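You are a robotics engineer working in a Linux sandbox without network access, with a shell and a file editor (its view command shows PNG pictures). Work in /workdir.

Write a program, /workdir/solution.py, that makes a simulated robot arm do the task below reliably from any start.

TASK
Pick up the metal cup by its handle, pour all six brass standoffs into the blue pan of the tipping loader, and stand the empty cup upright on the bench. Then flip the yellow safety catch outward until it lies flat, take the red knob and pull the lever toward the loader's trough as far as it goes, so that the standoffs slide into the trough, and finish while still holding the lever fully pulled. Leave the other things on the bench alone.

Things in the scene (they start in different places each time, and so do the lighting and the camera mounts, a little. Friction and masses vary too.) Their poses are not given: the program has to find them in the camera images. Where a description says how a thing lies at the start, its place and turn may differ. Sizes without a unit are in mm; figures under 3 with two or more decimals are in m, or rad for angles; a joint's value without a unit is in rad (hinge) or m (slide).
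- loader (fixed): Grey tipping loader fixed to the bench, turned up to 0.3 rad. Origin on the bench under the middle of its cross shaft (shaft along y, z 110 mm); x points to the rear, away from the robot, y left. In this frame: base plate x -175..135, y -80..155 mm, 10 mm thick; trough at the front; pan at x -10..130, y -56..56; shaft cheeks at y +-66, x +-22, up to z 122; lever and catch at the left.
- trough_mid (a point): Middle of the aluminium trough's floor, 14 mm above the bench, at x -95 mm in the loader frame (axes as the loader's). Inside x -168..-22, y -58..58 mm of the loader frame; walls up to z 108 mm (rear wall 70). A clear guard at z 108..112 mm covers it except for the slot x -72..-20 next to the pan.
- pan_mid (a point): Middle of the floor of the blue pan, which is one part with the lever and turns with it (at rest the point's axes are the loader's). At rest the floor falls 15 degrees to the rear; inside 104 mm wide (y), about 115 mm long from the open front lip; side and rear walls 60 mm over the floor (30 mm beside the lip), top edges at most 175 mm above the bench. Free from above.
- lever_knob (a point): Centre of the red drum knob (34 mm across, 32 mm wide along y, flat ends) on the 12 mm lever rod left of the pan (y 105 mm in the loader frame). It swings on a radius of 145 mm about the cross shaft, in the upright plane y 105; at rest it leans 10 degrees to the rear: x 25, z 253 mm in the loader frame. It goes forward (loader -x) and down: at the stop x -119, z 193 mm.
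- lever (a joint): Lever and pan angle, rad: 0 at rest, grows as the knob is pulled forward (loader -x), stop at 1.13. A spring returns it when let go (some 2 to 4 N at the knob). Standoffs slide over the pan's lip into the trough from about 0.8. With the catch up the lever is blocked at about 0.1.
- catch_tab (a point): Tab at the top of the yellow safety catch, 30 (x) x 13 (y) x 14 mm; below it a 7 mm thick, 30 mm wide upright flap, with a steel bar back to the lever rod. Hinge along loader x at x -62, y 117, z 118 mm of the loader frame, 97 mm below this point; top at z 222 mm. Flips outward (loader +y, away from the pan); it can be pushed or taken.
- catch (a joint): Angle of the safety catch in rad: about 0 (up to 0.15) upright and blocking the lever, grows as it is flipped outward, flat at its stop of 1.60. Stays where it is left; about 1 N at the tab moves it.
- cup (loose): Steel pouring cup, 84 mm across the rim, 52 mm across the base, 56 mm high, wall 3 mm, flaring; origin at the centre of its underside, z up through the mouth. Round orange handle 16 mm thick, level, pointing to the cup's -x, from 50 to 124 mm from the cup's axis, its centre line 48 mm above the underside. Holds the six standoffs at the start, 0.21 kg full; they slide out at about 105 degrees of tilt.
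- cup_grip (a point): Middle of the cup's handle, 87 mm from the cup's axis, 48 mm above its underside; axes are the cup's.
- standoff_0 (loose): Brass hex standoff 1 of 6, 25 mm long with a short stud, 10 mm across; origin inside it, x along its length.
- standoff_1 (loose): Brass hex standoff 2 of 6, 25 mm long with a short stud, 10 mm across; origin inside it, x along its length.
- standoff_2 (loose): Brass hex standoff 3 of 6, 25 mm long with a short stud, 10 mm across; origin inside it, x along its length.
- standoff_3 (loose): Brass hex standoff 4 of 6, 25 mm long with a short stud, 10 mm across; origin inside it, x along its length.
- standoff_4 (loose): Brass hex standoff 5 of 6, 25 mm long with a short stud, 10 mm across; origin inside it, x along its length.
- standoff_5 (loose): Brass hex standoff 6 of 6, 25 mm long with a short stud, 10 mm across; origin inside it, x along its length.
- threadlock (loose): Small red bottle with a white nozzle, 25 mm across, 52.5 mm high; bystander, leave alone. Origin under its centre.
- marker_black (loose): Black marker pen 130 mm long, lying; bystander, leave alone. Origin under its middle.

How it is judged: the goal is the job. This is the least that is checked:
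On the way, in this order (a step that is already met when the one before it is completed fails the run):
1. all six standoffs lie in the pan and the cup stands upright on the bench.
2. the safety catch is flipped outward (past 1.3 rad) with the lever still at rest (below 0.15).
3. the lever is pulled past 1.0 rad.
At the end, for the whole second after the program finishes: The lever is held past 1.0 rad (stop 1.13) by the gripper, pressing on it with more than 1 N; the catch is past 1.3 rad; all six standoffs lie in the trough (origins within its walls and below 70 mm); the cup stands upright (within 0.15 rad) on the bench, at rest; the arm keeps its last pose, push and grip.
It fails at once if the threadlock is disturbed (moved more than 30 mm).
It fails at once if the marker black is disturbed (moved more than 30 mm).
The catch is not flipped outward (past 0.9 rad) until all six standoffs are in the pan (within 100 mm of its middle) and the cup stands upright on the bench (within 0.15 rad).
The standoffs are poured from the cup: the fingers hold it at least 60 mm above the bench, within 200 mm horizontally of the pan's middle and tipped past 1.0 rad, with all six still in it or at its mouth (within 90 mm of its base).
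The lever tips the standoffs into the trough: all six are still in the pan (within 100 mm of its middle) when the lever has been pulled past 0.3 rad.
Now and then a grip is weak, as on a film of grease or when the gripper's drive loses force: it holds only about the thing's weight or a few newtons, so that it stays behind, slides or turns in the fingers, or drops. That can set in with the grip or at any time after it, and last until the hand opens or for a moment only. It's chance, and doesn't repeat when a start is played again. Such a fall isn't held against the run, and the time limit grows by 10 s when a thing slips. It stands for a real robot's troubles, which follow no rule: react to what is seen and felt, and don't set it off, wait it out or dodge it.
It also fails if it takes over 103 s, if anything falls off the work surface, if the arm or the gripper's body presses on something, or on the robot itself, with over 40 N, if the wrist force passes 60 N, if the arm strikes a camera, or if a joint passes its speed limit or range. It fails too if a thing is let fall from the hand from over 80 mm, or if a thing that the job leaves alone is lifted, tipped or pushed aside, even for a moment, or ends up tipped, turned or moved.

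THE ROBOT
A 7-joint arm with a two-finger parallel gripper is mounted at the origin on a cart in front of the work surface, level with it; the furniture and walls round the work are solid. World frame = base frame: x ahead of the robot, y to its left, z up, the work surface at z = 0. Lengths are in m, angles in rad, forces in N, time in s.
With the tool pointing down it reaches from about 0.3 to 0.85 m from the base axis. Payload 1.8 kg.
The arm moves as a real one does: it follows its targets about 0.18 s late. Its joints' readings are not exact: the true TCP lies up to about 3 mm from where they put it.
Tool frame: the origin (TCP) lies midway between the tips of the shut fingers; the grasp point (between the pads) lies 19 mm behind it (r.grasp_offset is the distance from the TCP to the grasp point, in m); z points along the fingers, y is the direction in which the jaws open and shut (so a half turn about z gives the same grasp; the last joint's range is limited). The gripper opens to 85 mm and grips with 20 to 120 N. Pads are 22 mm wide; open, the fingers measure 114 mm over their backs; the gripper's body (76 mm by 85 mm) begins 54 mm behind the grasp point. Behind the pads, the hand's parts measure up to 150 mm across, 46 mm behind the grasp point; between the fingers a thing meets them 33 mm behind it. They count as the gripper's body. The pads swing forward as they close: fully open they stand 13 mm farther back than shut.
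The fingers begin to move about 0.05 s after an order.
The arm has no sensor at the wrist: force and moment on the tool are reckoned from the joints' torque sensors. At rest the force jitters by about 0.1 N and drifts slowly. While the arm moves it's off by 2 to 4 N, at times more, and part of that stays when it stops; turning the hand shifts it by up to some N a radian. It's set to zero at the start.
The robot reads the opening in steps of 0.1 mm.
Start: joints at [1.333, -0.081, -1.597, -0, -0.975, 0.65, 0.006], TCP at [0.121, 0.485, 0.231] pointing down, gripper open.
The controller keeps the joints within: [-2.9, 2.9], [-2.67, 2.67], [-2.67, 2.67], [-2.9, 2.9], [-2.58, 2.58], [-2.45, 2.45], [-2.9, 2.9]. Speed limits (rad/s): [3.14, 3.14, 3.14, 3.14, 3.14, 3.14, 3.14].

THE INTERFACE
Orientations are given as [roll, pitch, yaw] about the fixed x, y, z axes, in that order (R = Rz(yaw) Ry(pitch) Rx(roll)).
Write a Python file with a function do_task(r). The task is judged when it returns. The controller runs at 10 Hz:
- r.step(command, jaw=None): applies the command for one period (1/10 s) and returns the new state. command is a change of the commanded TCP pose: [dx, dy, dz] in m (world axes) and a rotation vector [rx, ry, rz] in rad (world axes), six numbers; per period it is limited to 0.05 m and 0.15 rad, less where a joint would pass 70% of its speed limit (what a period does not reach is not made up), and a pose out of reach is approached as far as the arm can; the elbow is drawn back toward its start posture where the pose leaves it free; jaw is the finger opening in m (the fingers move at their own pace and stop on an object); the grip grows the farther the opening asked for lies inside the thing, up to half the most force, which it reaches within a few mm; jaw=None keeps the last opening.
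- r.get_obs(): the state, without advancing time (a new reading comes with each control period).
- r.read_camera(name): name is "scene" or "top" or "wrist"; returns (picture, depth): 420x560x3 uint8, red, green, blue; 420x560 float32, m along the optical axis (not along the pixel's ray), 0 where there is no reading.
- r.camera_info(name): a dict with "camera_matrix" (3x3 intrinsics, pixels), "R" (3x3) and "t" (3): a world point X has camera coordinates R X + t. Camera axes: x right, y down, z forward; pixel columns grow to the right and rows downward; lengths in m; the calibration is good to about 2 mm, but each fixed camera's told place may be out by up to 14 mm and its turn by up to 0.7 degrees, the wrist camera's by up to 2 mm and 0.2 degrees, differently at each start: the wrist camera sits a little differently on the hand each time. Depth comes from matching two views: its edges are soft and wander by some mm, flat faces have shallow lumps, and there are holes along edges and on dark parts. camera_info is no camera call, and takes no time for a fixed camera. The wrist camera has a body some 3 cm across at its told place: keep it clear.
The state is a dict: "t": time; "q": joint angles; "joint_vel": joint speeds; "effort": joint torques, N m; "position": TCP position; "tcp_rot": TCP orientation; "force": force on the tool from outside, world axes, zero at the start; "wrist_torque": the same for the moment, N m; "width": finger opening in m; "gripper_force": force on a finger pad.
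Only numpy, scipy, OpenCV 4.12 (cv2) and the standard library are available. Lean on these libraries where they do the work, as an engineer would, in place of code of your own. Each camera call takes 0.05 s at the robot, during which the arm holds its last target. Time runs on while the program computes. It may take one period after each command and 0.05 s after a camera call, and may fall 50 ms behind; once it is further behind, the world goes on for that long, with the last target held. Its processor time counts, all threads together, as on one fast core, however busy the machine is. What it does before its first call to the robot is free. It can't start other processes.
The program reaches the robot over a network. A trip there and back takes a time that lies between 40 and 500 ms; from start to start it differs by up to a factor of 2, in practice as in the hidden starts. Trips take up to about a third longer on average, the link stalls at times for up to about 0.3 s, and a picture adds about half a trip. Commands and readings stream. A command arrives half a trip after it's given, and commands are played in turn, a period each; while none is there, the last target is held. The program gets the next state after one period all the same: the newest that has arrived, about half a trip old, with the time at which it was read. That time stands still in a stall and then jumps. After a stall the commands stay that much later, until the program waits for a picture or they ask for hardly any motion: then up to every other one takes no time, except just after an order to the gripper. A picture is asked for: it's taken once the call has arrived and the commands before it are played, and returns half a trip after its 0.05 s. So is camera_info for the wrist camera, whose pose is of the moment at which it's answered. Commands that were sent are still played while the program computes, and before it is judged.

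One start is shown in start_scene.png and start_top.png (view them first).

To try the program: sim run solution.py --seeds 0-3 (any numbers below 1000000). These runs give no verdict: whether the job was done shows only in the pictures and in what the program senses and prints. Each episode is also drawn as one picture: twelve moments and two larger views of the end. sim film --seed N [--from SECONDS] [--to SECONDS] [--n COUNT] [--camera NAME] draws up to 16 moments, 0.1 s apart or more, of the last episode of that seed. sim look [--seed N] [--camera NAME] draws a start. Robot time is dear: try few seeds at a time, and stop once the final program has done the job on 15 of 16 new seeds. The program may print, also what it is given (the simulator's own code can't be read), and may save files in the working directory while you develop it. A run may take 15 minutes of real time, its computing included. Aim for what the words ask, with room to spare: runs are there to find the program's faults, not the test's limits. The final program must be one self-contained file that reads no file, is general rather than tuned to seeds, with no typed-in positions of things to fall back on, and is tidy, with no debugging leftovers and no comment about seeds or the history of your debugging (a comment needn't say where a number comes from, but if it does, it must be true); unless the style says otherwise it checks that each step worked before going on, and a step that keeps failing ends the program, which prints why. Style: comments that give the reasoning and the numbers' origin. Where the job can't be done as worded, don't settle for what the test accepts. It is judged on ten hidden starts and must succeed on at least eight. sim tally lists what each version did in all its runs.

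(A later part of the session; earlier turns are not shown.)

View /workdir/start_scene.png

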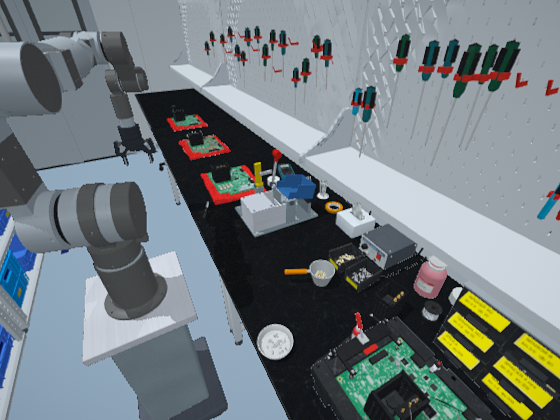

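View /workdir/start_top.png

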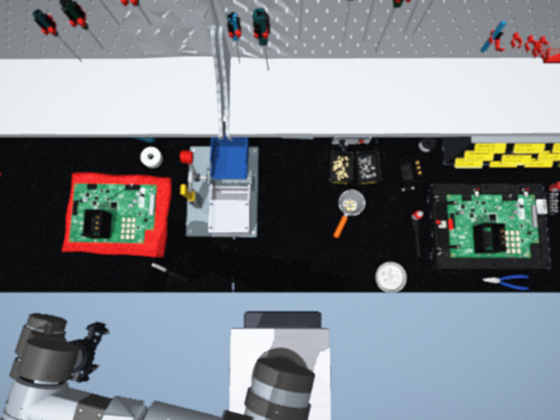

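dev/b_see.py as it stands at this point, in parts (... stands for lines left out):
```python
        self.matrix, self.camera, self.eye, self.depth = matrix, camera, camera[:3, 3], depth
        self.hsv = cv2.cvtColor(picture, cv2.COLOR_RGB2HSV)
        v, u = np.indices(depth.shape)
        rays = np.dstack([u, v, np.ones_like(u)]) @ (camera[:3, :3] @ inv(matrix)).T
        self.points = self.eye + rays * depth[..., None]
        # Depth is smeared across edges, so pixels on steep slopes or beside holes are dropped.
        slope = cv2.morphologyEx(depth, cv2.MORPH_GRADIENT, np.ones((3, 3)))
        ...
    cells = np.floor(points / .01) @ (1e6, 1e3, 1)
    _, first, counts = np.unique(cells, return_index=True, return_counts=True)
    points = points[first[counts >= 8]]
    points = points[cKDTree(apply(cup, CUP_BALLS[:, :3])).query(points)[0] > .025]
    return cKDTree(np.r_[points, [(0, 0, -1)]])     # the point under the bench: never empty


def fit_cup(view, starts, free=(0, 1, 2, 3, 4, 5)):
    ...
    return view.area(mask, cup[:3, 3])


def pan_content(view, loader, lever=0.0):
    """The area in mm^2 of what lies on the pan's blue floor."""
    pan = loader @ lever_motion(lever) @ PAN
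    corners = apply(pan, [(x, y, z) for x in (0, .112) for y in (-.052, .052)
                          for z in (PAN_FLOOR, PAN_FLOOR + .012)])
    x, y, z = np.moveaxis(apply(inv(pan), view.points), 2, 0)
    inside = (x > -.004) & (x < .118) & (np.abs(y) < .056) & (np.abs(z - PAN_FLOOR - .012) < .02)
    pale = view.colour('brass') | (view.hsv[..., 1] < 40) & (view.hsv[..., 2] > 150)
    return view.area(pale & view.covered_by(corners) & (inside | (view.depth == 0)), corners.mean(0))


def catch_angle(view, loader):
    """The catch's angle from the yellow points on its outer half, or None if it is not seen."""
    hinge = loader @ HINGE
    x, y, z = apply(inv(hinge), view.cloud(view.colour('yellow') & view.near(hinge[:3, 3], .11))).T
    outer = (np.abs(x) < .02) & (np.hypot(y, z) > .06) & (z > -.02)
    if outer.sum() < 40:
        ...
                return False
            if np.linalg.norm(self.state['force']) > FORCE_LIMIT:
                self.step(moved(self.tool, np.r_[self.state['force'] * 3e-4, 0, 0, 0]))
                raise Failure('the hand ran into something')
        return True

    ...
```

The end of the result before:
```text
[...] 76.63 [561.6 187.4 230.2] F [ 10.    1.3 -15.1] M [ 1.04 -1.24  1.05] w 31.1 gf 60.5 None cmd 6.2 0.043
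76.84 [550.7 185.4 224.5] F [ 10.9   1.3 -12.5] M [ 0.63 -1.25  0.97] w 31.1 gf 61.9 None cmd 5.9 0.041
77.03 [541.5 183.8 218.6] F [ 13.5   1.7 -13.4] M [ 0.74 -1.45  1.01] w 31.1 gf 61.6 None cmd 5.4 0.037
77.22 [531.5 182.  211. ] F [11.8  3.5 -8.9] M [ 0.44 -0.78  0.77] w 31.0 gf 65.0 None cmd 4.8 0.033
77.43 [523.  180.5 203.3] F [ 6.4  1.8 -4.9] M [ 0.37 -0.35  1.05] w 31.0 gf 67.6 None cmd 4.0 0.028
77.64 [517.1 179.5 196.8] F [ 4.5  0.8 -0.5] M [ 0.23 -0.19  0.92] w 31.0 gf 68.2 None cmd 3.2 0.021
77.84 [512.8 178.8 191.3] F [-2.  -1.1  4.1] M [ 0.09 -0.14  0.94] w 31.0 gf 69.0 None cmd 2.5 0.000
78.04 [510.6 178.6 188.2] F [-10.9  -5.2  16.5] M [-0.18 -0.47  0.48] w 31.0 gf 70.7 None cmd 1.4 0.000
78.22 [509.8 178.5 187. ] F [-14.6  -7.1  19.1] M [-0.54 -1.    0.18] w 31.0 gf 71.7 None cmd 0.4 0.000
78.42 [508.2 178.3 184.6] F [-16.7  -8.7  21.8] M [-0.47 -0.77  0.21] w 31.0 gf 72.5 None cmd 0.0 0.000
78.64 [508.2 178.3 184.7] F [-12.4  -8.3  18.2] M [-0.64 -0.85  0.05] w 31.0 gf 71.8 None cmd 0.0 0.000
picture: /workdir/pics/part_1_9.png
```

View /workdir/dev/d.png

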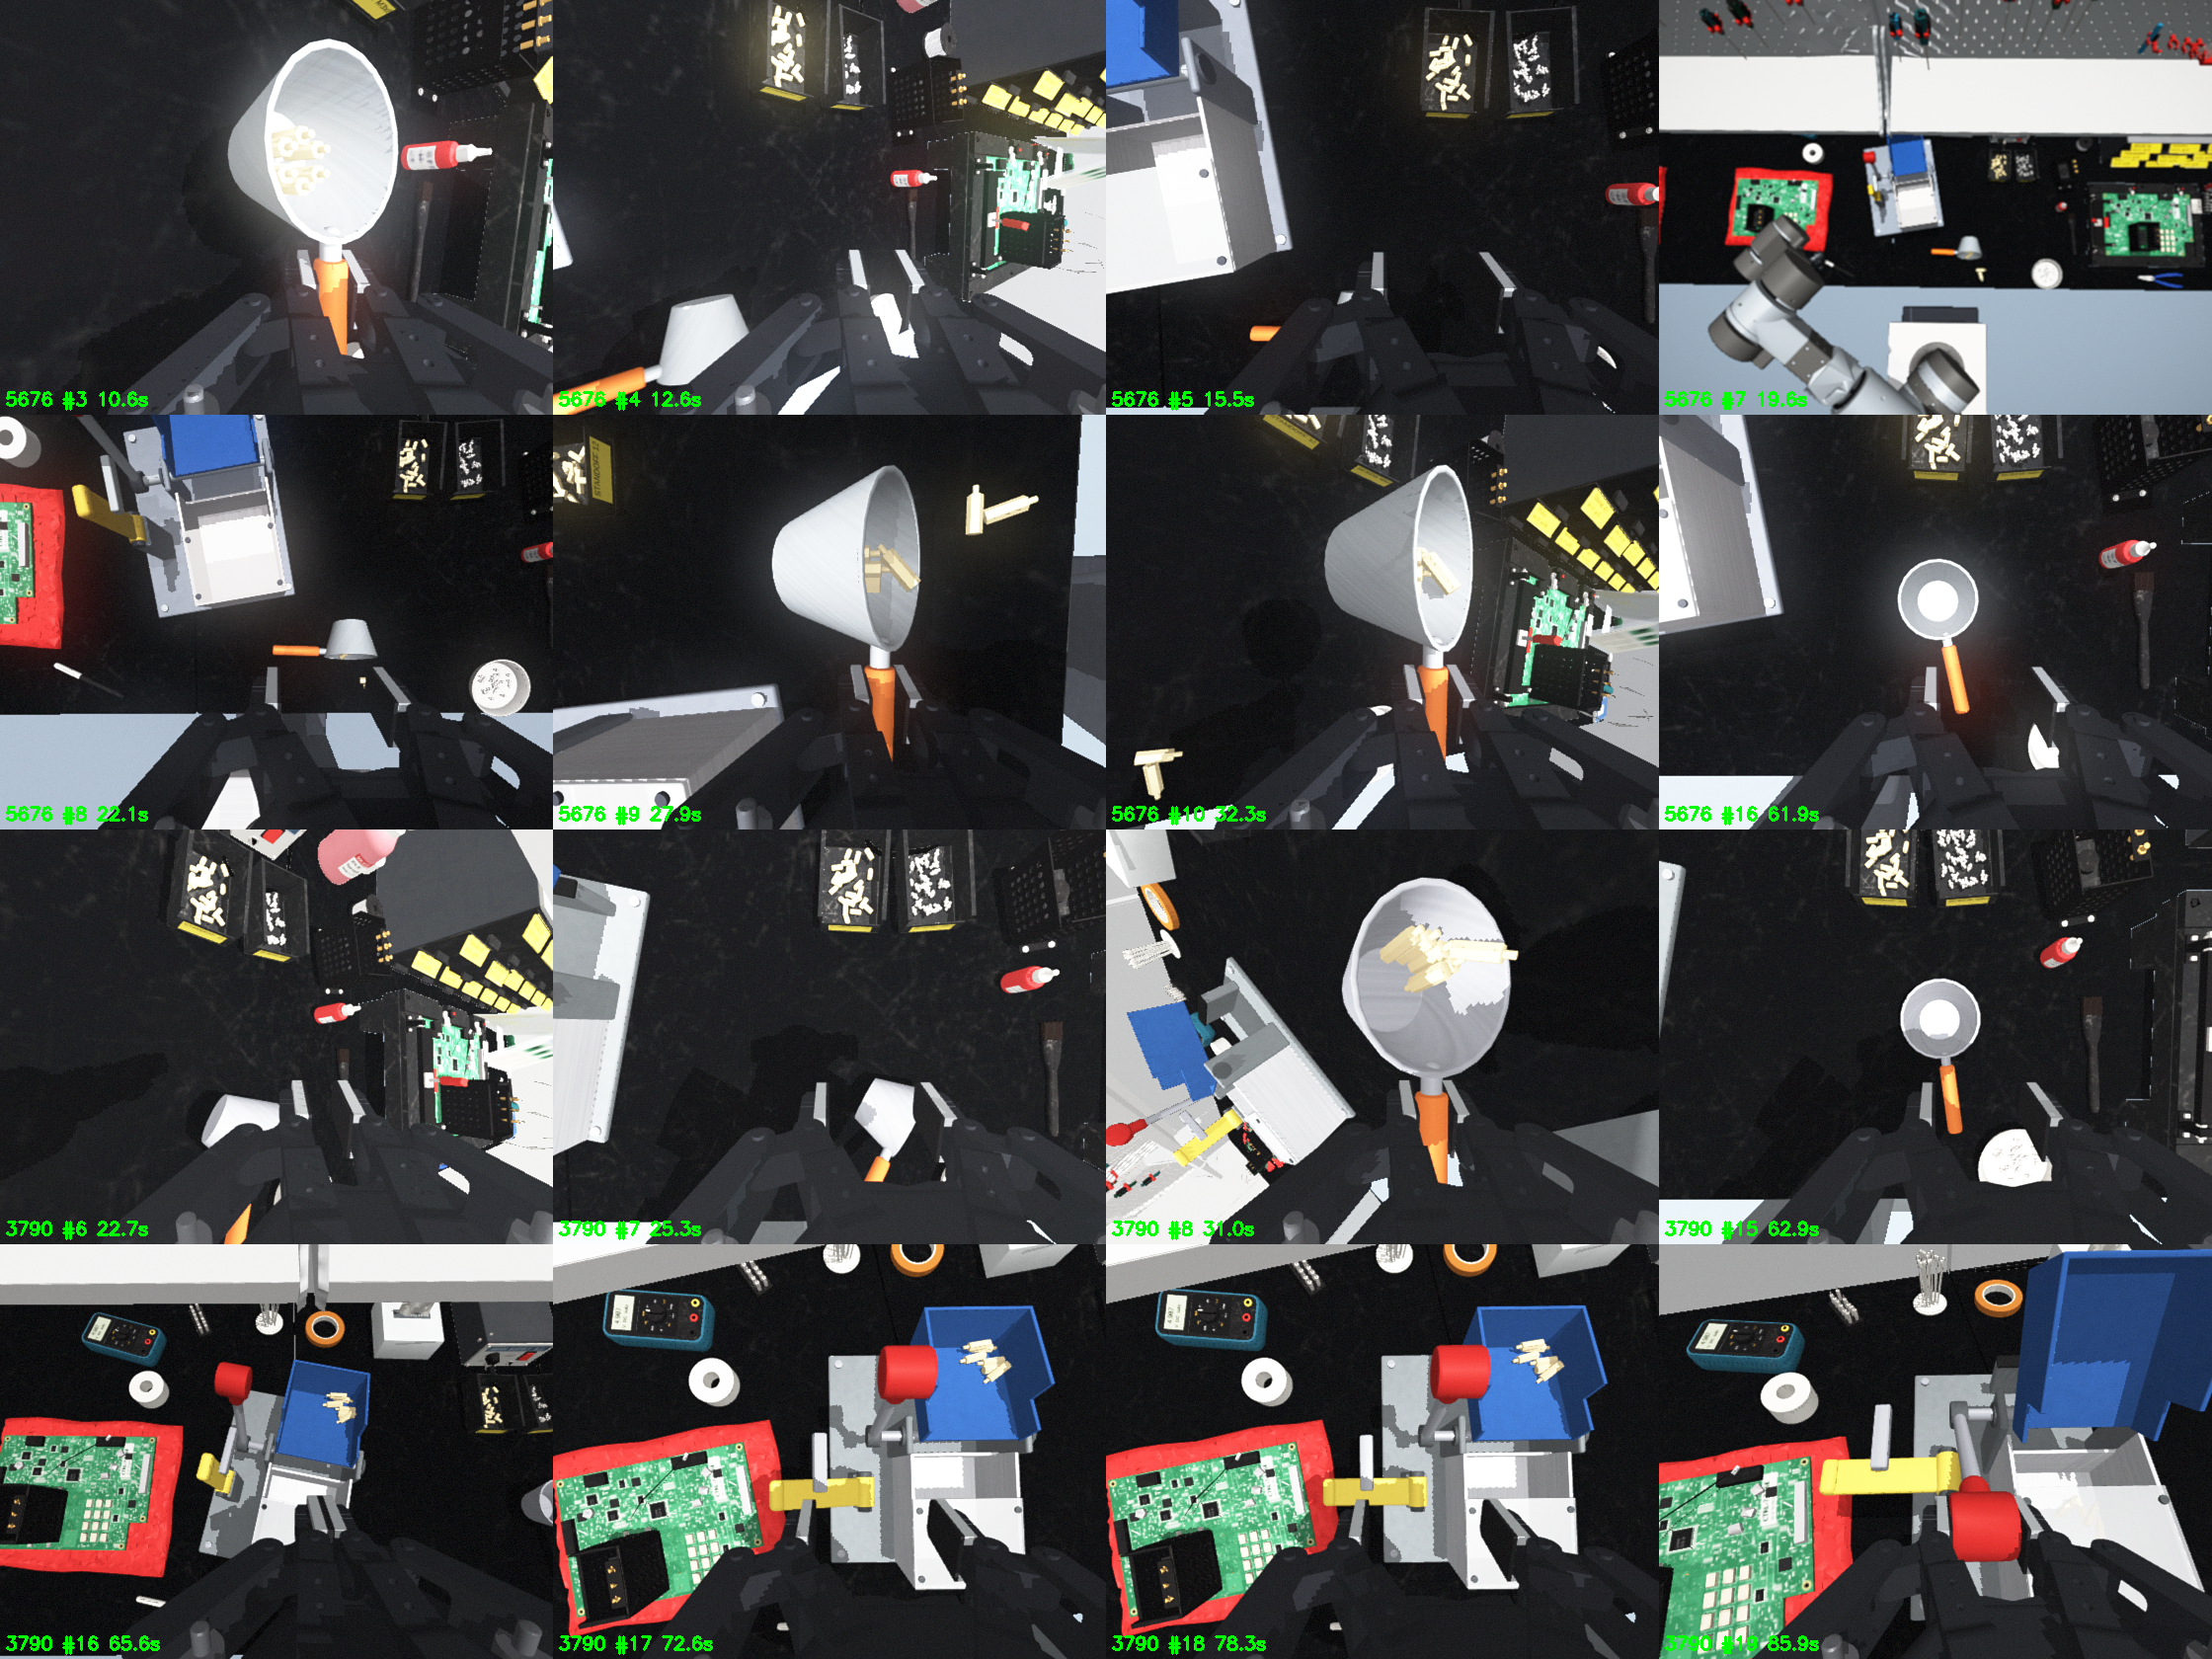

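```bash
cd /workdir/dev; cat > off5.py <<'E'
from off3 import *
import glob
def vol(view,loader):
    pan=loader@PAN
    x,y,z=np.moveaxis(apply(inv(pan),view.points),2,0)
    inside=(x>-.004)&(x<.115)&(abs(y)<.054)&(abs(z-PAN_FLOOR-.014)<.024)&(view.depth>0)
    pale=view.colour('brass')|(view.hsv[...,1]<40)&(view.hsv[...,2]>150)
    fl=inside&view.colour('blue')&(x<.1)&(abs(y)<.045)&(abs(z-PAN_FLOOR)<.005)
    z0=np.median(z[fl]);m=pale&inside
    hull=view.covered_by(apply(pan,[(a,b,c) for a in (0,.112) for b in (-.052,.052) for c in (.012,.024)]))
    if m.sum()==0:return 0,0
    A=view.area(pale&hull&(inside|(view.depth==0)),view.points[m].mean(0))
    return round(A),round((z[m]-z0).mean()*1000,1),round(A*(z[m]-z0).mean())
for f in sorted(glob.glob('logs/*')):
    f=f[5:-4];vs=load(f);L=find_loader(vs[1][0]);out=[]
    for i,(v,T) in enumerate(vs[3:]):
        if T[2,3]>.27 and np.linalg.norm(T[:2,3]-L[:2,3])<.25 and find_loader(v) is not None and T[1,3]>L[1,3]:
            a=catch_angle(v,L);out.append((i+3,vol(v,L),a and round(float(a),2)))
    print(f,*[str(o).replace('np.float64','') for o in out])
E
python3 off5.py
```

```text
224773596
224844592 (8, (1336, (6.6), 9), 0.09) (9, (1284, (7.0), 9), 1.59)
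225292499 (8, (1462, (6.7), 10), 0.09) (9, (1647, (6.8), 11), 1.59)
225306843 (8, (1257, (10.3), 13), 0.03) (9, (1399, (10.0), 14), 1.58)
225308567 (8, (1443, (7.5), 11), 0.11) (9, (1562, (7.4), 12), 1.59)
225369497 (13, (1527, (8.5), 13), 0.05) (14, (1279, (9.4), 12), 1.59)
225615676 (17, (909, (6.1), 6), 0.06) (18, (1091, (6.7), 7), 1.59)
225643790 (16, (1241, (9.5), 12), 0.04) (17, (1385, (9.3), 13), 1.18) (18, (1391, (9.4), 13), 1.59)
```

```bash
cd /workdir/dev; python3 tr.py 225643790 68 72 2; cd ..; sim film --seed 10 --from 69 --to 72 --n 12 --camera wrist
```

View /workdir/pics/part_2_10.png

```text
68.08 [524.3 271.9 206. ] F [ 0.3 -1.3 -0.1] M [-0.09  0.33  0.1 ] w -0.0 gf 0.3 None cmd 7.8 0.000
68.29 [527.7 287.8 204.1] F [-0.7 -2.7 -0.2] M [0.05 0.21 0.24] w -0.0 gf 0.3 None cmd 7.8 0.000
68.49 [530.9 302.2 199.5] F [ 0.6 -0.9  1.4] M [-0.22  0.52  0.11] w -0.0 gf 0.3 None cmd 7.8 0.000
68.69 [533.9 315.6 192.4] F [ 0.8 -1.7 -0. ] M [-0.01  0.29  0.25] w -0.0 gf 0.2 None cmd 7.8 0.000
68.89 [536.3 327.3 183. ] F [ 1.1 -0.6  1.4] M [-0.42  0.58 -0.01] w -0.0 gf 0.5 None cmd 7.8 0.000
69.09 [538.1 336.8 171.7] F [ 0.9 -1.6  0. ] M [-0.54  0.24 -0.16] w -0.0 gf 1.0 None cmd 7.8 0.000
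69.29 [539.8 344.6 158.5] F [ 0.2 -5.2  0.5] M [-1.02  0.51 -0.08] w -0.0 gf 2.1 None cmd 7.8 0.000
69.48 [540.8 349.8 145. ] F [ 1.5 -6.4  0.7] M [-1.62  0.64 -0.3 ] w -0.0 gf 3.3 None cmd 5.9 0.000
69.70 [541.7 352.8 131.8] F [  0.4 -11.3  -0.2] M [-2.02  0.85 -0.04] w -0.0 gf 5.1 None cmd 2.0 0.000
69.90 [541.9 353.6 123.7] F [ -1.5 -10.9   1.3] M [-2.49  0.92 -0.57] w -0.0 gf 5.9 None cmd 0.0 0.000
70.09 [542.1 353.6 122.7] F [ -2.5 -12.8   6.4] M [-2.78  1.11 -0.49] w -0.0 gf 6.9 None cmd 0.0 0.000
70.29 [542.1 353.5 122.7] F [ -2.4 -13.3   7.1] M [-2.84  1.15 -0.45] w -0.0 gf 7.1 None cmd 0.0 0.000
70.50 [542.1 353.5 122.6] F [ -2.5 -13.4   7.5] M [-2.85  1.19 -0.43] w -0.0 gf 7.1 None cmd 0.0 0.000
70.69 [542.1 353.6 122.6] F [ -2.6 -13.5   7.6] M [-2.85  1.23 -0.44] w -0.0 gf 7.2 None cmd 7.5 0.000
70.90 [542.2 353.5 122.6] F [ -2.4 -13.5   7.8] M [-2.87  1.23 -0.43] w -0.0 gf 7.2 None cmd 15.0 0.000
71.08 [541.6 352.6 135.1] F [ -0.7 -10.5  -4.5] M [-2.23  0.52 -0.6 ] w -0.0 gf 5.8 None cmd 7.5 0.000
71.30 [539.2 345.5 160.6] F [  1.3 -21.9 -12.7] M [-4.26  0.09 -1.01] w 3.4 gf 10.6 0.06 cmd 15.6 0.012
71.49 [545.4 356.9 187.5] F [ 0.9 -0.  -2.4] M [-0.03  0.03 -0.21] w 32.0 gf 0.0 0.06 cmd 31.1 0.025
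71.70 [538.8 335.  225.8] F [ 1.1  1.8 -2.3] M [ 0.08  0.05 -0.19] w 59.7 gf 0.0 0.06 cmd 15.6 0.013
71.89 [534.4 309.4 263.9] F [-0.4  0.5 -1.9] M [ 0.19 -0.16 -0.2 ] w 60.0 gf 0.0 None cmd 0.0 0.000
picture: /workdir/pics/part_2_10.png
```

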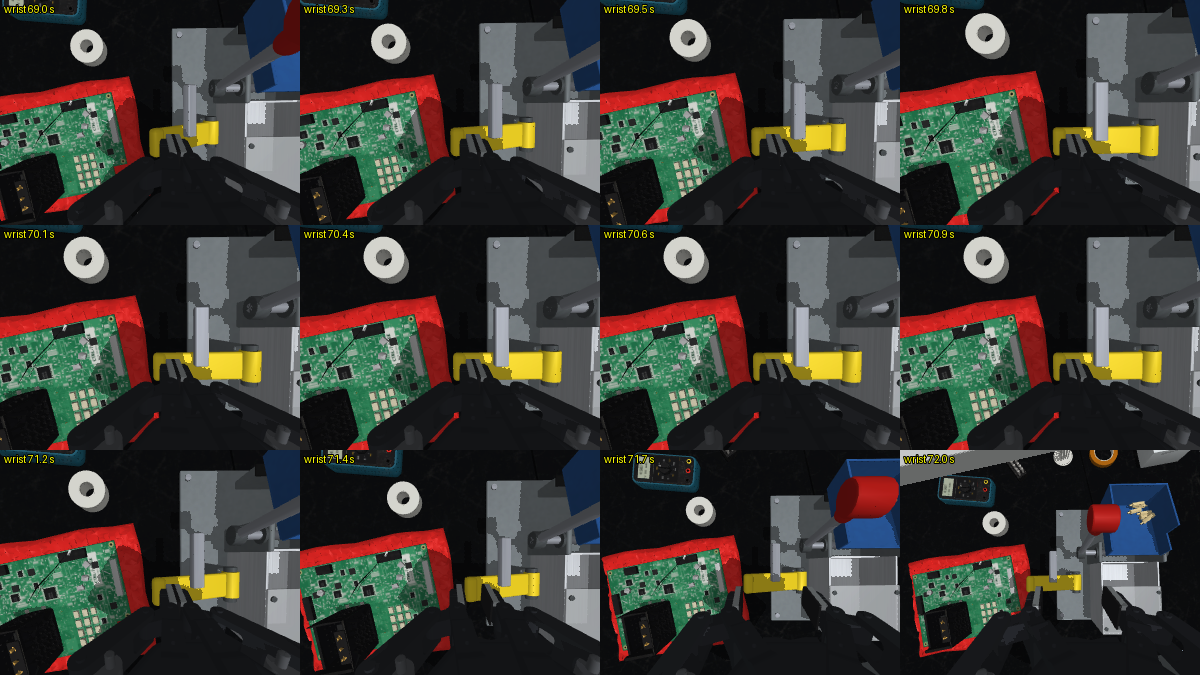

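```bash
cd /workdir/dev; python3 - <<'E'
s=open('a_geom.py').read()
s=s.replace('''class Slip(Exception):
    """The cup is no longer held as it was taken."""
''','''class Mishap(Failure):
    """A slip or a bump, which is worth another try."""
''')
s=s.replace("TAB_RADIUS = .097\n","")
s=s.replace('''        self.clutter = None

''','''        self.clutter = self.first_clutter = self.first_pale = None

    def note_clutter(self, points):
        """Later views add to the first ones, which show what they might leave out."""
        if self.first_clutter is None:
            self.first_clutter = np.r_[points, [(0, 0, -1)]]    # under the bench: never empty
        self.clutter = cKDTree(np.r_[self.first_clutter, points])

''')
s=s.replace('''def choose_hand(q, cup, world, wish, leans):''','''def choose_hand(q, cup, world, wish, pitches, leans):''')
s=s.replace("for pitch in (-20, 2, 12, 22, 32, 42) for lean in leans]","for pitch in pitches for lean in leans]")
s=s.replace("for dx in (0, -.03, .03, .06) for","for dx in (0, -.03, .03) for")
s=s.replace('''KNOB_OPENING = .060 ''','''STRAY_OPENING = .030    # 10 mm of play either side of a standoff


def plan_pinch(stray, others, world):
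    """An upright tool pose that takes a lying standoff across its length, or None.

    stray holds the points of one patch of brass; others those of all of them, to be kept from
    under the finger tips.
    """
    floor = world.loader[2, 3]
    offers = []
    for yaw in rad(np.arange(-90, 90, 15)):
        for x, y, _ in stray[::len(stray) // 25 + 1]:
            tool = shift(x, y, floor + .002) @ turn('z', yaw) @ pointing(0)
            along, across, _ = np.abs(apply(inv(tool), others)).T
            between = (along < .011) & (across < STRAY_OPENING / 2 - .002)
            under = (along < .014) & (np.abs(across - STRAY_OPENING / 2 - .004) < .006)
            merit = (between * (1 - across / .008)).sum() - under.sum()
            offers.append((merit, tool))
    for _, tool in sorted(offers, key=lambda offer: -offer[0])[:40]:
        if world.room(placed(tool, hand_balls(STRAY_OPENING))) > .002:
            return tool
    return None


KNOB_OPENING = .060 ''')
s=s.replace('''    return lambda angle: on_knob(angle, first + (last - first) * min(angle / LEVER_STOP, 1))
''','''
    def holding(angle):
        # Past the stop the target moves square to the tool, the way in which the arm is soft.
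        beyond, angle = max(angle - LEVER_STOP, 0), min(angle, LEVER_STOP)
        return on_knob(angle, first + (last - first) * angle / LEVER_STOP) @ shift(-.145 * beyond)

    return holding
''')
open('a_geom.py','w').write(s)

s=open('b_see.py').read()
s=s.replace('''    points = points[cKDTree(apply(cup, CUP_BALLS[:, :3])).query(points)[0] > .025]
    return cKDTree(np.r_[points, [(0, 0, -1)]])     # the point under the bench: never empty
''','''    return points[apart_from(cup, points, .025)]


def apart_from(cup, points, distance):
    return cKDTree(apply(cup, CUP_BALLS[:, :3])).query(points)[0] > distance


def find_pale(view, cup):
    """Where there is something pale low on the bench, other than the cup, as x, y rows."""
    points = view.cloud((view.hsv[..., 2] > 110) & view.between(-.02, .04), 6000)
    return points[apart_from(cup, points, .035), :2]


def find_strays(view, world, cup):
    """The point clouds of brass patches that lie on the bench and were not there at first."""
    mask = (view.hsv[..., 2] > 130) & (view.between(-.004, .035) | (view.depth == 0))
    _, labels, stats, _ = cv2.connectedComponentsWithStats(mask.astype(np.uint8))
    # Depth is poor on so small a thing, so its pixels are put on a plane at its half height.
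    rays = view.rays[labels > 0]
    points = view.eye + rays * (world.loader[2, 3] + .006 - view.eye[2]) / rays[:, 2:]
    strays = []
    for label in 1 + np.flatnonzero((stats[1:, 4] > 25) & (stats[1:, 4] < 3000)):
        patch, cloud = labels == label, points[labels[labels > 0] == label]
        hue, saturation, _ = view.hsv[patch].T
        tinted = np.mean((hue > 12) & (hue < 36) & (saturation > 12)) > .3
        new = np.mean(world.first_pale.query(cloud[:, :2])[0] > .012) > .7
        if (tinted and new and (view.depth[patch] > 0).mean() > .3
                and 120 < view.area(patch, cloud.mean(0)) < 2200        # one outline is 270 mm^2
                and apart_from(cup, cloud, .012).mean() > .6):
            strays.append(cloud)
    return strays
''')
s=s.replace('''        rays = np.dstack([u, v, np.ones_like(u)]) @ (camera[:3, :3] @ inv(matrix)).T
        self.points = self.eye + rays * depth[..., None]''','''        self.rays = np.dstack([u, v, np.ones_like(u)]) @ (camera[:3, :3] @ inv(matrix)).T
        self.points = self.eye + self.rays * depth[..., None]''')
i=s.index('def pan_content');j=s.index('def catch_angle')
s=s[:i]+'''def pan_content(view, loader, lever=0.0):
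    """The bulk in cm^3 of what lies on the pan's blue floor; a standoff shows as about 2."""
    pan = loader @ lever_motion(lever) @ PAN @ shift(z=PAN_FLOOR)
    x, y, z = np.moveaxis(apply(inv(pan), view.points), 2, 0)
    inside = (view.depth > 0) & (x > -.004) & (x < .115) & (np.abs(y) < .054) & (np.abs(z - .014) < .024)
    pale = inside & (view.colour('brass') | (view.hsv[..., 1] < 40) & (view.hsv[..., 2] > 150))
    pale &= view.covered_by(apply(pan, [(a, b, c) for a in (0, .112) for b in (-.052, .052)
                                        for c in (0, .012)]))
    floor = inside & view.colour('blue') & (x < .1) & (np.abs(y) < .045) & (np.abs(z) < .006)
    if not pale.any() or not floor.any():
        return 0.0
    return view.area(pale, view.points[pale].mean(0)) * (z[pale].mean() - np.median(z[floor]))


'''+s[j:]
s=s.replace("raise Failure('the hand ran into something')","raise Mishap('the hand ran into something')")
open('b_see.py','w').write(s)

s=open('c_task.py').read()
s=s.replace('Slip','Mishap')
s=s.replace('''        self.grasp = None       # the tool's pose in the held cup's frame
''','''        self.grasp = None       # the tool's pose in the cup's frame, while the cup is held
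        self.first_views = []   # taken before anything was touched
        self.tipped = False     # whether the pouring has begun
''')
s=s.replace('''        self.world = Surroundings(loader, *shelf)
''','''        self.world = Surroundings(loader, *shelf)
        self.first_views = [top, view]
''')
i=s.index('    def locate_cup');j=s.index('    def take_cup')
s=s[:i]+'''    def bench_view(self, where, high=False):
        """A picture with the point where in its upper half, clear of the fingers."""
        x = np.clip(where[0] - (.12 if high else .075), .30, self.world.edge - .15)
        viewpoint = shift(x, where[1] - .02, .19) @ pointing(.15)
        beside = box_distances(self.world.boxes, placed(viewpoint, hand_balls(CUP_OPENING)))
        if high or beside.min() < .03:
            viewpoint[2, 3] = TRAVEL_HEIGHT
        return self.look_from(viewpoint, CUP_OPENING)

    def locate_cup(self, lost):
        """The cup's pose and the picture it was found in."""
        world = self.world
        for attempt in range(ATTEMPTS):
            view = self.bench_view(self.handle + (.04, 0, 0), high=lost or attempt % 2)
            cup = find_cup(view, world, self.handle)
            if cup is not None:
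                self.handle = apply(cup, (-.087, 0, HANDLE_HEIGHT))
                views = self.first_views + [view] if self.home is None else [view]
                world.note_clutter(np.vstack([find_clutter(v, cup) for v in views[-2:]]))
                if self.home is None:
                    world.first_pale = cKDTree(np.vstack([find_pale(v, cup) for v in views]))
                return cup, view
            if lost or attempt:     # not here: ask the top camera, with the arm out of its way
                self.arm.move(shift(z=TRAVEL_HEIGHT - self.arm.target[2, 3]) @ self.arm.target,
                              shift(.3, .35, TRAVEL_HEIGHT) @ turn('z', .6) @ pointing(0), speed=.35)
                found = rough_handle(self.arm.look_from_top())
                self.handle = self.handle if found is None else found
        raise Failure('the cup is not found')

'''+s[j:]
s=s.replace('''        self.handle = arm.target[:3, 3].copy()
''','''        self.handle, self.grasp = arm.target[:3, 3] - (.02, 0, 0), None
''')
s=s.replace("POURING_GRASP, (18, 28, 38, 46))","POURING_GRASP,\n                           (2, 12, 22, 32), (28, 38, 46))")
s=s.replace('''        self.carry(*path[1:9], speed=.12, spin=.85)
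''','''        self.carry(*path[1:9], speed=.12, spin=.85)
        self.tipped = True
''')
i=s.index('    def held_cup');j=s.index('    # ---- the catch and the lever')
s=s[:i]+'''    def held_cup(self):
        """The pose of a cup that may have moved in the fingers, or None if it has left them."""
        arm = self.arm
        arm.settle(correct=False)
        view = arm.look()
        if arm.state['width'] < .008 or arm.state['gripper_force'] < 1:
            return None
        cup = find_held_cup(view, arm.tool, self.grasp)
        if cup is not None:         # otherwise it is felt but not seen: go by its last pose
            self.grasp = inv(cup) @ arm.tool
            self.report(f'DBG held tilt {tilt(cup):.2f} low {lowest_point(cup)} pads {apply(self.grasp, (0, 0, -GRIP_DEPTH))} gf {arm.state["gripper_force"]:.1f} content {cup_content(view, cup):.0f}')
        return arm.tool @ inv(self.grasp)

    def stand_cup(self):
        """Stand the cup on the bench, however it hangs, and let go; False if it has fallen."""
        arm, world = self.arm, self.world
        cup = self.held_cup()
        if cup is not None and (lowest_point(cup)[2] > .03 or tilt(cup) > 1.2):
            tool = choose_hand(arm.state['q'], free_spot(self.home, world), world, self.grasp,
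                               (-20, 2, 22, 42), (-38, -19, 0, 19, 38))
            hover = pose((*tool[:2, 3], .19), tool[:3, :3])     # the cup can hang 0.13 m down
            waypoints = [hover]
            if box_distances(world.boxes, placed(cup, CUP_BALLS)).min() < .06:
                waypoints = plan_escape(world, arm.target, cup) + [shift(z=.10) @ hover, hover]
            elif arm.target[2, 3] < .17:
                waypoints = [shift(z=.17 - arm.target[2, 3]) @ arm.target, hover]
            arm.move(*waypoints, speed=.22, spin=.8)
            cup = self.held_cup()
        if cup is None:
            self.report('the cup has left the fingers')
            self.handle, self.grasp = arm.target[:3, 3] * (1, 1, 0) + (-.04, 0, .03), None
            back = min(world.edge - .14 - arm.target[0, 3], 0)
            rise = .12 if back else max(.15 - arm.target[2, 3], 0)
            arm.move(shift(back, 0, .02) @ arm.target, shift(back, 0, .02 + rise) @ arm.target,
                     jaw=CUP_OPENING)
            return False
        poses = plan_righting(arm.tool, cup)
        arm.move(shift(z=min(.015, lowest_point(cup)[2])) @ poses[0], speed=.2)
        arm.move(poses[0], speed=.06)
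        if tilt(cup) > .15:
            arm.wait(.3, LOOSE_GRIP)
        arm.move(*poses[1:], speed=.07)
        self.let_go()
        return True

    def gather_strays(self, cup, view):
        """Put spilled standoffs back: into the cup, or into the pan once the pouring has begun."""
        arm, world, misses = self.arm, self.world, 0
        where = cup[:3, 3]
        while misses < ATTEMPTS:
            strays = find_strays(view, world, cup)
            if not strays:
                return
            self.report(f'spilled brass lies in {len(strays)} place(s) on the bench')
            stray = min(strays, key=lambda cloud: np.linalg.norm(cloud.mean(0) - where))
            where = stray.mean(0)
            world.note_clutter(apply(cup, CUP_BALLS[:, :3]))
            tool = plan_pinch(stray, np.vstack(strays), world)
            if tool is None:
                raise Failure('a spilled standoff lies where the fingers cannot reach it')
            arm.move(shift(z=.13) @ tool, jaw=STRAY_OPENING, speed=.35, spin=1.3)
            arm.move(shift(z=.015) @ tool, speed=.3)
            arm.move(tool, speed=.06)
            arm.settle(correct=False)
            width = arm.set_jaw(0)
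            arm.move(shift(z=.10) @ tool)
            if min(width, arm.state['width']) < .004:
                misses += 1
            else:
                self.drop_stray(cup, width)
            view = self.bench_view(where, high=len(strays) == 1)
        raise Failure('a spilled standoff cannot be picked up')

    def drop_stray(self, cup, width):
        """Let go of the held standoff some 3 cm over the floor of the cup or the pan."""
        arm = self.arm
        if self.tipped:
            goal = self.world.loader @ shift(.045, 0, .14) @ pointing(.6)
            before = goal @ shift(z=-.12)
            route = [shift(z=.25 - arm.target[2, 3]) @ arm.target, before]
        else:
            goal = pose(apply(cup, (0, 0, .045)), arm.target[:3, :3])
            before = shift(z=.055) @ goal
            route = [before]
        arm.move(*route, speed=.3)
        arm.move(goal, speed=.15)
        arm.wait(.2)
        arm.set_jaw(width + .010)
        arm.move(before, shift(z=.05) @ before)

    def empty_cup(self):
        """Done once the cup is seen standing empty on the bench; returns its pose."""
        lost = spilled = False
        for attempt in range(ATTEMPTS + 2):
            cup, view = self.locate_cup(lost)
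            self.report(f'DBG cup {cup[:3, 3]} yaw {heading(cup):.2f} tilt {tilt(cup):.2f} content {cup_content(view, cup):.0f}')
            lost, upright = False, standing(cup)
            if not upright and self.home is None:
                raise Failure('the cup is not standing at the start')
            if upright and spilled and not self.tipped:
                self.gather_strays(cup, self.bench_view(cup[:3, 3], high=True))
                cup, view = self.locate_cup(False)
                spilled = False
            if upright and attempt and cup_content(view, cup) < SOME_BRASS:
                self.report('the empty cup stands on the bench')
                return cup, spilled
            try:
                if upright:
                    self.home = cup
                    self.pour_and_return(cup)
                else:
                    self.report('the cup has fallen over: standing it up')
                    self.take_cup(cup, choose_hand(
                        self.arm.state['q'], cup, self.world, GRIP @ hand_on_handle(12, 0),
                        (-20, 2, 22, 42), range(-45, 46, 15)))
                    self.arm.move(shift(z=.04) @ self.arm.target, speed=.1)
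                    spilled, lost = True, not self.stand_cup()
            except Mishap as mishap:
                self.report(str(mishap))
                if self.grasp is None:
                    self.arm.move(self.arm.target @ shift(z=-.05), jaw=CUP_OPENING)
                else:
                    lost = not self.stand_cup()
                    spilled |= lost or self.swung
        raise Failure('the cup could not be emptied and stood on the bench')

    def check_pan(self, cup, spilled):
        """Make sure that the standoffs are in the pan, fetching any that lie on the bench."""
        loader = self.world.loader
        viewpoint = self.loader_viewpoint(*loader[:2, 3])
        for attempt in range(2):
            if spilled or attempt:
                self.gather_strays(cup, self.bench_view((cup[:3, 3] + loader[:3, 3]) / 2 - (.03, 0, 0), high=True))
            bulk = pan_content(self.look_from(viewpoint, jaw=0), loader)
            self.report(f'the pan holds {bulk:.1f} cm^3 of brass')
            # Six show as 9 to 14 cm^3 as they lie flat or in a heap, four as 6 to 7.
            if bulk > (7 if attempt else 8.5):
                return
        raise Failure('some standoffs are not in the pan and cannot be found')

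'''+s[j:]
s=s.replace('''            self.grasp = inv(cup) @ arm.tool
            self.report(f'DBG held''','''            self.grasp = inv(cup) @ arm.tool
            self.spilled |= tilt(cup) > .7
            self.report(f'DBG held''')
s=s.replace('''        self.tipped = False     # whether the pouring has begun
''','''        self.tipped = False     # whether the pouring has begun
        self.spilled = False    # whether standoffs may have fallen on the bench
''')
s=s.replace('''            self.report('the cup has left the fingers')
''','''            self.report('the cup has left the fingers')
            self.spilled = True
''')
s=s.replace("lost = spilled = False","lost = False").replace("if upright and spilled and not","if upright and self.spilled and not").replace("                spilled = False\n","                self.spilled = False\n")
s=s.replace("return cup, spilled","return cup").replace("spilled, lost = True, not self.stand_cup()","lost = not self.stand_cup()").replace("                    spilled |= lost or self.swung\n","")
s=s.replace("def check_pan(self, cup, spilled)","def check_pan(self, cup)").replace("if spilled or attempt","if self.spilled or attempt")
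s=s.replace('''        job.empty_cup()
        job.check_pan()''','''        job.check_pan(job.empty_cup())''')
i=s.index("            # The tips' leading edge");j=s.index("        angle = 0\n")
s=s[:i]+'''            # The tips' leading edge, 7.5 mm from their middle, rides on the tab's inner face,
            # outside the step down to the flap (radius 90 mm), where it would hook in.
            edge = apply(catch_pose(angle), (0, -.0065 - standoff, .095 + .010 * angle / CATCH_STOP))
            return loader @ shift(*(edge - (0, .0075, 0))) @ pointing(.15)

'''+s[j:]
s=s.replace("start = pushing(angle, .010)","start = pushing(angle, .012)")
s=s.replace("pan_content(view, loader, angle) > SOME_BRASS","pan_content(view, loader, angle) > .5")
i=s.index("        # Along the knob's path the arm")
s=s.replace('''        def swing(goal, rate):
            """Turn the lever at a mean rate in rad/s; False if the grip fails."""''','''        def swing(goal, rate, lost=knob_grip_lost):
            """Turn the lever at a mean rate in rad/s; False if the grip fails."""''').replace("                if knob_grip_lost(arm.state):\n                    return False\n            return True","                if lost(arm.state):\n                    return False\n            return True")
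i=s.index("        # Along the knob's path the arm");j=s.index('def do_task')
s=s[:i]+'''        # Along the knob's path the arm gives about 1 mm/N, so the aim lies past the stop.
        held = swing(LEVER_STOP + .07, .33)
        for _ in range(2 * ATTEMPTS):
            if not held:
                break
            arm.wait(.4)
            view = arm.look()
            angle = lever_angle(view, loader, LEVER_STOP)
            if knob_grip_lost(arm.state) or angle is None or aim > LEVER_STOP + .2:
                break
            self.report(f'lever at {angle:.2f} rad, pulled with {load()[0]:.0f} N DBG {load()[1]} {relief}')
            if angle < LEVER_STOP - .025 or load()[0] < 6:      # the spring alone is 2 to 4 N
                held = swing(aim + .035, .2)
            elif pan_content(view, loader, angle) > .5:
                self.report('standoffs still in the pan: jogging the lever')
                held = swing(aim - .25, .8) and swing(aim + .25, .8)
            else:
                return True
        # Ease the lever back while the fingers still have it, so that it does not slam.
        swing(0, .6, lost=lambda state: state['width'] < .028)
        return False


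'''+s[j:]
open('c_task.py','w').write(s)
s=open('a_geom.py').read()
s=s.replace("lowest point stays put on the bench. Returns the poses and the cup's final pose.","lowest point stays put on the bench.").replace("    return poses, cup\n","    return poses\n")
open('a_geom.py','w').write(s)
E
sh mk.sh; cat > off1.py <<'E'
import sys;sys.path.insert(0,'..')
from solution import *
np.set_printoptions(precision=3,suppress=True,linewidth=220)
for s,lx,ly,la,cx,cy,ca in np.load('rng.npy'):
    L=shift(lx-.013,ly)@turn('z',la);C=shift(cx-.011,cy)@turn('z',ca)
    w=Surroundings(L,.711,.27);w.note_clutter(np.zeros((0,3)))
    q=joints_at(START_POSTURE,Job.loader_viewpoint(*L[:2,3]));r0=arm_room(q)
    h=apply(C,(-.087,0,.048));q=joints_at(q,shift(max(.3,h[0]-.035),h[1]-.02,.19)@pointing(.15));r1=arm_room(q)
    try:
        T=choose_hand(q,C,w,POURING_GRASP,(2,12,22,32),(28,38,46));g=inv(C)@T;path=plan_pour(w,g)
    except Failure as e: print(s,e);continue
    b=-g[:3,2];q=joints_at(q,shift(z=.03)@T@shift(z=-.06));sc=[arm_room(q)];zs=[]
    over=shift(z=.075)@C;climb=moved(over,change(over,path[0])*(.4,.4,.9,.4,.4,.4))
    carried=np.r_[CUP_BALLS,placed(g,hand_balls(.016))]
    pre=min(box_distances(w.boxes,placed(moved(A,change(A,B)*u),carried)).min() for A,B in((C,over),(over,climb),(climb,path[0])) for u in np.linspace(0,1,6))
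    cl=min(box_distances(w.boxes,placed(P,carried)).min() for P in path)
    for P in [C,over,climb]+path:
        q=joints_at(q,P@g);sc.append(arm_room(q));wb=link_balls(q,WRIST_BALLS);zs.append(box_distances(w.boxes,wb).min())
    low=wb[np.argmin(wb[:,2]-wb[:,3])]
    q=joints_at(q,Job.loader_viewpoint(*L[:2,3]));q=joints_at(q,L@shift(-.06,.13,.28)@pointing(.35));r2=arm_room(q)
    hold=plan_pull(q,w,L);r3=[];sh=[]
    for a in np.linspace(0,1.2,5):q=joints_at(q,hold(a));r3.append(arm_room(q));sh.append(box_distances(w.shelf,np.r_[link_balls(q,WRIST_BALLS),placed(hold(a),hand_balls(.06))]).min())
    print(int(s),'a,b',np.degrees([np.arcsin(-b[0]),np.arctan2(b[1],b[2])]).round(),'d %.3f'%g[2,3],'pre %.3f cl %.3f wr %.3f'%(pre,cl,min(zs)),'low',low[:3]-(0,0,low[3]),'self',np.array([r0,r1,min(sc),r2,min(r3)]),'pitch',np.array([np.arccos(-hold(0)[2,2]),np.arccos(-hold(1.13)[2,2])]),'%.3f'%min(sh))
E
OMP_NUM_THREADS=1 python3 off1.py
```

```text
0 a,b [22. 28.] d 0.028 pre 0.029 cl 0.012 wr 0.037 low [ 0.442 -0.227  0.092] self [0.152 0.129 0.066 0.156 0.057] pitch [0.4  0.53] 0.069
1 a,b [22. 38.] d 0.030 pre 0.034 cl 0.012 wr 0.081 low [ 0.487 -0.123  0.136] self [0.169 0.199 0.073 0.196 0.049] pitch [0.4  0.73] 0.046
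2 a,b [22. 28.] d 0.028 pre 0.037 cl 0.009 wr 0.046 low [ 0.533 -0.28   0.074] self [0.152 0.143 0.113 0.218 0.053] pitch [0.2  1.33] -0.005
3 a,b [22. 38.] d 0.030 pre 0.034 cl 0.011 wr 0.080 low [ 0.517 -0.165  0.137] self [0.164 0.16  0.129 0.208 0.059] pitch [0.3  0.83] 0.029
4 a,b [22. 38.] d 0.030 pre 0.037 cl 0.011 wr 0.093 low [ 0.491 -0.312  0.136] self [0.149 0.199 0.109 0.203 0.061] pitch [0.3  0.83] 0.024
5 a,b [22. 28.] d 0.028 pre 0.041 cl 0.007 wr 0.067 low [ 0.541 -0.199  0.073] self [0.159 0.162 0.039 0.217 0.06 ] pitch [0.2  0.93] 0.009
6 a,b [22. 38.] d 0.030 pre 0.034 cl 0.012 wr 0.094 low [ 0.383 -0.156  0.146] self [0.151 0.18  0.083 0.191 0.074] pitch [0.4  0.73] 0.075
7 a,b [22. 38.] d 0.030 pre 0.035 cl 0.011 wr 0.094 low [ 0.458 -0.253  0.142] self [0.153 0.185 0.028 0.196 0.065] pitch [0.4  0.73] 0.031
8 a,b [22. 38.] d 0.030 pre 0.034 cl 0.011 wr 0.077 low [ 0.52  -0.201  0.131] self [0.156 0.164 0.115 0.196 0.051] pitch [0.4  0.73] 0.021
9 a,b [12. 38.] d 0.029 pre 0.034 cl 0.010 wr 0.073 low [ 0.521 -0.204  0.123] self [0.155 0.153 0.038 0.203 0.061] pitch [0.3  0.73] 0.023
10 a,b [22. 38.] d 0.030 pre 0.036 cl 0.011 wr 0.093 low [ 0.469 -0.197  0.14 ] self [0.161 0.193 0.038 0.209 0.102] pitch [0.4  0.73] 0.023
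11 a,b [22. 38.] d 0.030 pre 0.037 cl 0.012 wr 0.092 low [ 0.418 -0.239  0.14 ] self [0.148 0.149 0.101 0.2   0.09 ] pitch [0.4  0.73] 0.044
12 a,b [22. 38.] d 0.030 pre 0.034 cl 0.012 wr 0.093 low [ 0.439 -0.288  0.143] self [0.147 0.201 0.102 0.169 0.049] pitch [0.4  0.63] 0.048
13 a,b [22. 38.] d 0.030 pre 0.035 cl 0.011 wr 0.044 low [ 0.52  -0.181  0.134] self [0.163 0.168 0.168 0.22  0.077] pitch [0.1  1.03] 0.020
14 a,b [22. 28.] d 0.028 pre 0.034 cl 0.010 wr 0.043 low [ 0.522 -0.217  0.088] self [0.155 0.146 0.149 0.208 0.057] pitch [0.2  0.83] 0.030
15 a,b [22. 38.] d 0.030 pre 0.037 cl 0.012 wr 0.092 low [ 0.43  -0.233  0.14 ] self [0.151 0.179 0.101 0.202 0.095] pitch [0.4  0.73] 0.037
16 a,b [12. 28.] d 0.026 pre 0.034 cl 0.011 wr 0.085 low [ 0.487 -0.157  0.09 ] self [0.165 0.138 0.034 0.212 0.086] pitch [0.3  0.83] 0.028
17 a,b [22. 38.] d 0.030 pre 0.037 cl 0.012 wr 0.074 low [ 0.431 -0.32   0.14 ] self [0.144 0.163 0.084 0.184 0.057] pitch [0.4  0.73] 0.038
18 a,b [22. 38.] d 0.030 pre 0.037 cl 0.011 wr 0.077 low [ 0.52  -0.264  0.134] self [0.152 0.165 0.041 0.215 0.055] pitch [0.2  1.13] 0.016
19 a,b [22. 38.] d 0.030 pre 0.037 cl 0.011 wr 0.092 low [ 0.485 -0.24   0.137] self [0.155 0.18  0.048 0.21  0.091] pitch [0.3  0.83] 0.027
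20 a,b [22. 38.] d 0.030 pre 0.034 cl 0.012 wr 0.091 low [ 0.418 -0.337  0.143] self [0.141 0.201 0.051 0.152 0.053] pitch [0.4  0.53] 0.059
21 a,b [22. 38.] d 0.030 pre 0.033 cl 0.012 wr 0.088 low [ 0.468 -0.243  0.139] self [0.152 0.149 0.112 0.179 0.057] pitch [0.4  0.63] 0.040
22 a,b [22. 38.] d 0.030 pre 0.028 cl 0.012 wr 0.034 low [ 0.502 -0.241  0.136] self [0.152 0.153 0.072 0.19  0.066] pitch [0.4  0.63] 0.025
23 a,b [12. 28.] d 0.026 pre 0.033 cl 0.011 wr 0.071 low [ 0.519 -0.238  0.081] self [0.151 0.139 0.039 0.199 0.053] pitch [0.3  0.73] 0.024
24 a,b [12. 38.] d 0.029 pre 0.034 cl 0.012 wr 0.087 low [ 0.499 -0.223  0.134] self [0.155 0.146 0.048 0.21  0.082] pitch [0.3  0.83] 0.021
25 a,b [22. 38.] d 0.030 pre 0.034 cl 0.011 wr 0.086 low [ 0.511 -0.225  0.14 ] self [0.155 0.2   0.053 0.206 0.062] pitch [0.3  0.83] 0.024
26 a,b [22. 38.] d 0.030 pre 0.033 cl 0.012 wr 0.085 low [ 0.439 -0.308  0.138] self [0.146 0.174 0.106 0.153 0.054] pitch [0.4  0.53] 0.058
27 a,b [22. 38.] d 0.030 pre 0.034 cl 0.012 wr 0.089 low [ 0.437 -0.272  0.141] self [0.147 0.183 0.028 0.165 0.064] pitch [0.4  0.53] 0.053
28 a,b [22. 38.] d 0.030 pre 0.037 cl 0.012 wr 0.084 low [ 0.513 -0.239  0.137] self [0.155 0.172 0.138 0.213 0.075] pitch [0.2  0.93] 0.025
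29 a,b [22. 28.] d 0.028 pre 0.037 cl 0.012 wr 0.092 low [ 0.452 -0.338  0.096] self [0.148 0.171 0.05  0.182 0.047] pitch [0.4  0.73] 0.031
30 a,b [22. 38.] d 0.030 pre 0.034 cl 0.012 wr 0.059 low [ 0.451 -0.307  0.14 ] self [0.148 0.166 0.11  0.163 0.063] pitch [0.4  0.53] 0.047
31 a,b [12. 28.] d 0.026 pre 0.034 cl 0.011 wr 0.084 low [ 0.447 -0.25   0.091] self [0.152 0.152 0.044 0.196 0.066] pitch [0.4  0.73] 0.031
32 a,b [12. 38.] d 0.029 pre 0.033 cl 0.011 wr 0.089 low [ 0.451 -0.205  0.136] self [0.157 0.135 0.048 0.199 0.07 ] pitch [0.4  0.73] 0.034
33 a,b [22. 38.] d 0.030 pre 0.037 cl 0.012 wr 0.093 low [ 0.444 -0.162  0.139] self [0.167 0.161 0.121 0.214 0.126] pitch [0.4  0.73] 0.032
34 a,b [22. 38.] d 0.030 pre 0.038 cl 0.012 wr 0.089 low [ 0.436 -0.246  0.139] self [0.152 0.13  0.104 0.203 0.097] pitch [0.4  0.73] 0.033
35 a,b [22. 38.] d 0.030 pre 0.034 cl 0.011 wr 0.094 low [ 0.417 -0.248  0.144] self [0.145 0.19  0.089 0.179 0.05 ] pitch [0.4  0.73] 0.053
36 a,b [22. 38.] d 0.030 pre 0.034 cl 0.012 wr 0.093 low [ 0.449 -0.183  0.142] self [0.161 0.177 0.045 0.198 0.066] pitch [0.4  0.73] 0.043
37 a,b [12. 38.] d 0.029 pre 0.032 cl 0.011 wr 0.064 low [ 0.457 -0.152  0.13 ] self [0.162 0.142 0.073 0.179 0.056] pitch [0.4  0.63] 0.054
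38 a,b [22. 38.] d 0.030 pre 0.033 cl 0.011 wr 0.085 low [ 0.419 -0.129  0.139] self [0.162 0.152 0.067 0.183 0.065] pitch [0.4  0.63] 0.072
39 a,b [22. 38.] d 0.030 pre 0.034 cl 0.011 wr 0.041 low [ 0.52  -0.249  0.135] self [0.153 0.133 0.127 0.209 0.048] pitch [0.2  0.93] 0.024
40 a,b [22. 38.] d 0.030 pre 0.035 cl 0.011 wr 0.094 low [ 0.461 -0.267  0.142] self [0.151 0.15  0.057 0.194 0.062] pitch [0.4  0.73] 0.029
41 a,b [12. 28.] d 0.026 pre 0.034 cl 0.011 wr 0.078 low [ 0.516 -0.158  0.089] self [0.166 0.152 0.046 0.224 0.093] pitch [0.   1.13] 0.021
42 a,b [22. 38.] d 0.030 pre 0.033 cl 0.011 wr 0.077 low [ 0.52  -0.139  0.133] self [0.167 0.134 0.122 0.207 0.05 ] pitch [0.3  0.83] 0.031
43 a,b [22. 28.] d 0.028 pre 0.033 cl 0.011 wr 0.042 low [ 0.447 -0.386  0.089] self [0.149 0.187 0.114 0.147 0.055] pitch [0.4  0.53] 0.059
44 a,b [ 2. 28.] d 0.026 pre 0.028 cl 0.012 wr 0.036 low [ 0.41  -0.161  0.08 ] self [0.151 0.16  0.162 0.156 0.056] pitch [0.4  0.53] 0.084
45 a,b [22. 28.] d 0.028 pre 0.033 cl 0.012 wr 0.077 low [ 0.48  -0.274  0.09 ] self [0.149 0.152 0.037 0.17  0.049] pitch [0.4  0.63] 0.039
46 a,b [22. 28.] d 0.028 pre 0.034 cl 0.012 wr 0.083 low [ 0.514 -0.361  0.089] self [0.148 0.172 0.047 0.18  0.059] pitch [0.3  0.63] 0.032
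47 a,b [12. 38.] d 0.029 pre 0.034 cl 0.012 wr 0.086 low [ 0.486 -0.268  0.134] self [0.151 0.15  0.055 0.205 0.068] pitch [0.3  0.83] 0.026
48 a,b [22. 38.] d 0.030 pre 0.031 cl 0.012 wr 0.083 low [ 0.501 -0.14   0.135] self [0.166 0.185 0.11  0.195 0.048] pitch [0.4  0.73] 0.039
49 a,b [22. 38.] d 0.030 pre 0.033 cl 0.012 wr 0.087 low [ 0.477 -0.199  0.138] self [0.158 0.209 0.061 0.191 0.048] pitch [0.4  0.73] 0.036
50 a,b [22. 28.] d 0.028 pre 0.033 cl 0.011 wr 0.074 low [ 0.516 -0.263  0.087] self [0.15  0.168 0.042 0.181 0.06 ] pitch [0.4  0.63] 0.027
51 a,b [22. 38.] d 0.030 pre 0.036 cl 0.011 wr 0.087 low [ 0.511 -0.301  0.138] self [0.149 0.206 0.063 0.203 0.051] pitch [0.3  0.83] 0.020
52 a,b [22. 38.] d 0.030 pre 0.037 cl 0.008 wr 0.074 low [ 0.525 -0.294  0.121] self [0.15  0.157 0.039 0.216 0.056] pitch [0.2  1.03] -0.004
53 a,b [22. 38.] d 0.030 pre 0.037 cl 0.010 wr 0.071 low [ 0.521 -0.147  0.13 ] self [0.165 0.166 0.044 0.206 0.045] pitch [0.3  0.83] 0.028
54 a,b [22. 38.] d 0.030 pre 0.034 cl 0.012 wr 0.084 low [ 0.513 -0.257  0.137] self [0.151 0.151 0.069 0.196 0.05 ] pitch [0.3  0.73] 0.031
55 a,b [22. 28.] d 0.028 pre 0.035 cl 0.011 wr 0.078 low [ 0.521 -0.241  0.096] self [0.153 0.178 0.052 0.209 0.053] pitch [0.2  0.93] 0.028
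56 a,b [12. 28.] d 0.026 pre 0.033 cl 0.011 wr 0.078 low [ 0.515 -0.205  0.087] self [0.156 0.144 0.039 0.209 0.05 ] pitch [0.2  0.93] 0.032
57 a,b [22. 28.] d 0.028 pre 0.035 cl 0.011 wr 0.091 low [ 0.453 -0.185  0.101] self [0.161 0.153 0.038 0.202 0.08 ] pitch [0.4  0.73] 0.035
58 a,b [22. 38.] d 0.030 pre 0.035 cl 0.010 wr 0.074 low [ 0.521 -0.259  0.129] self [0.152 0.136 0.067 0.213 0.06 ] pitch [0.1  0.93] 0.018
59 a,b [22. 38.] d 0.030 pre 0.037 cl 0.011 wr 0.077 low [ 0.52  -0.229  0.135] self [0.156 0.156 0.105 0.217 0.064] pitch [0.   1.13] 0.019
```

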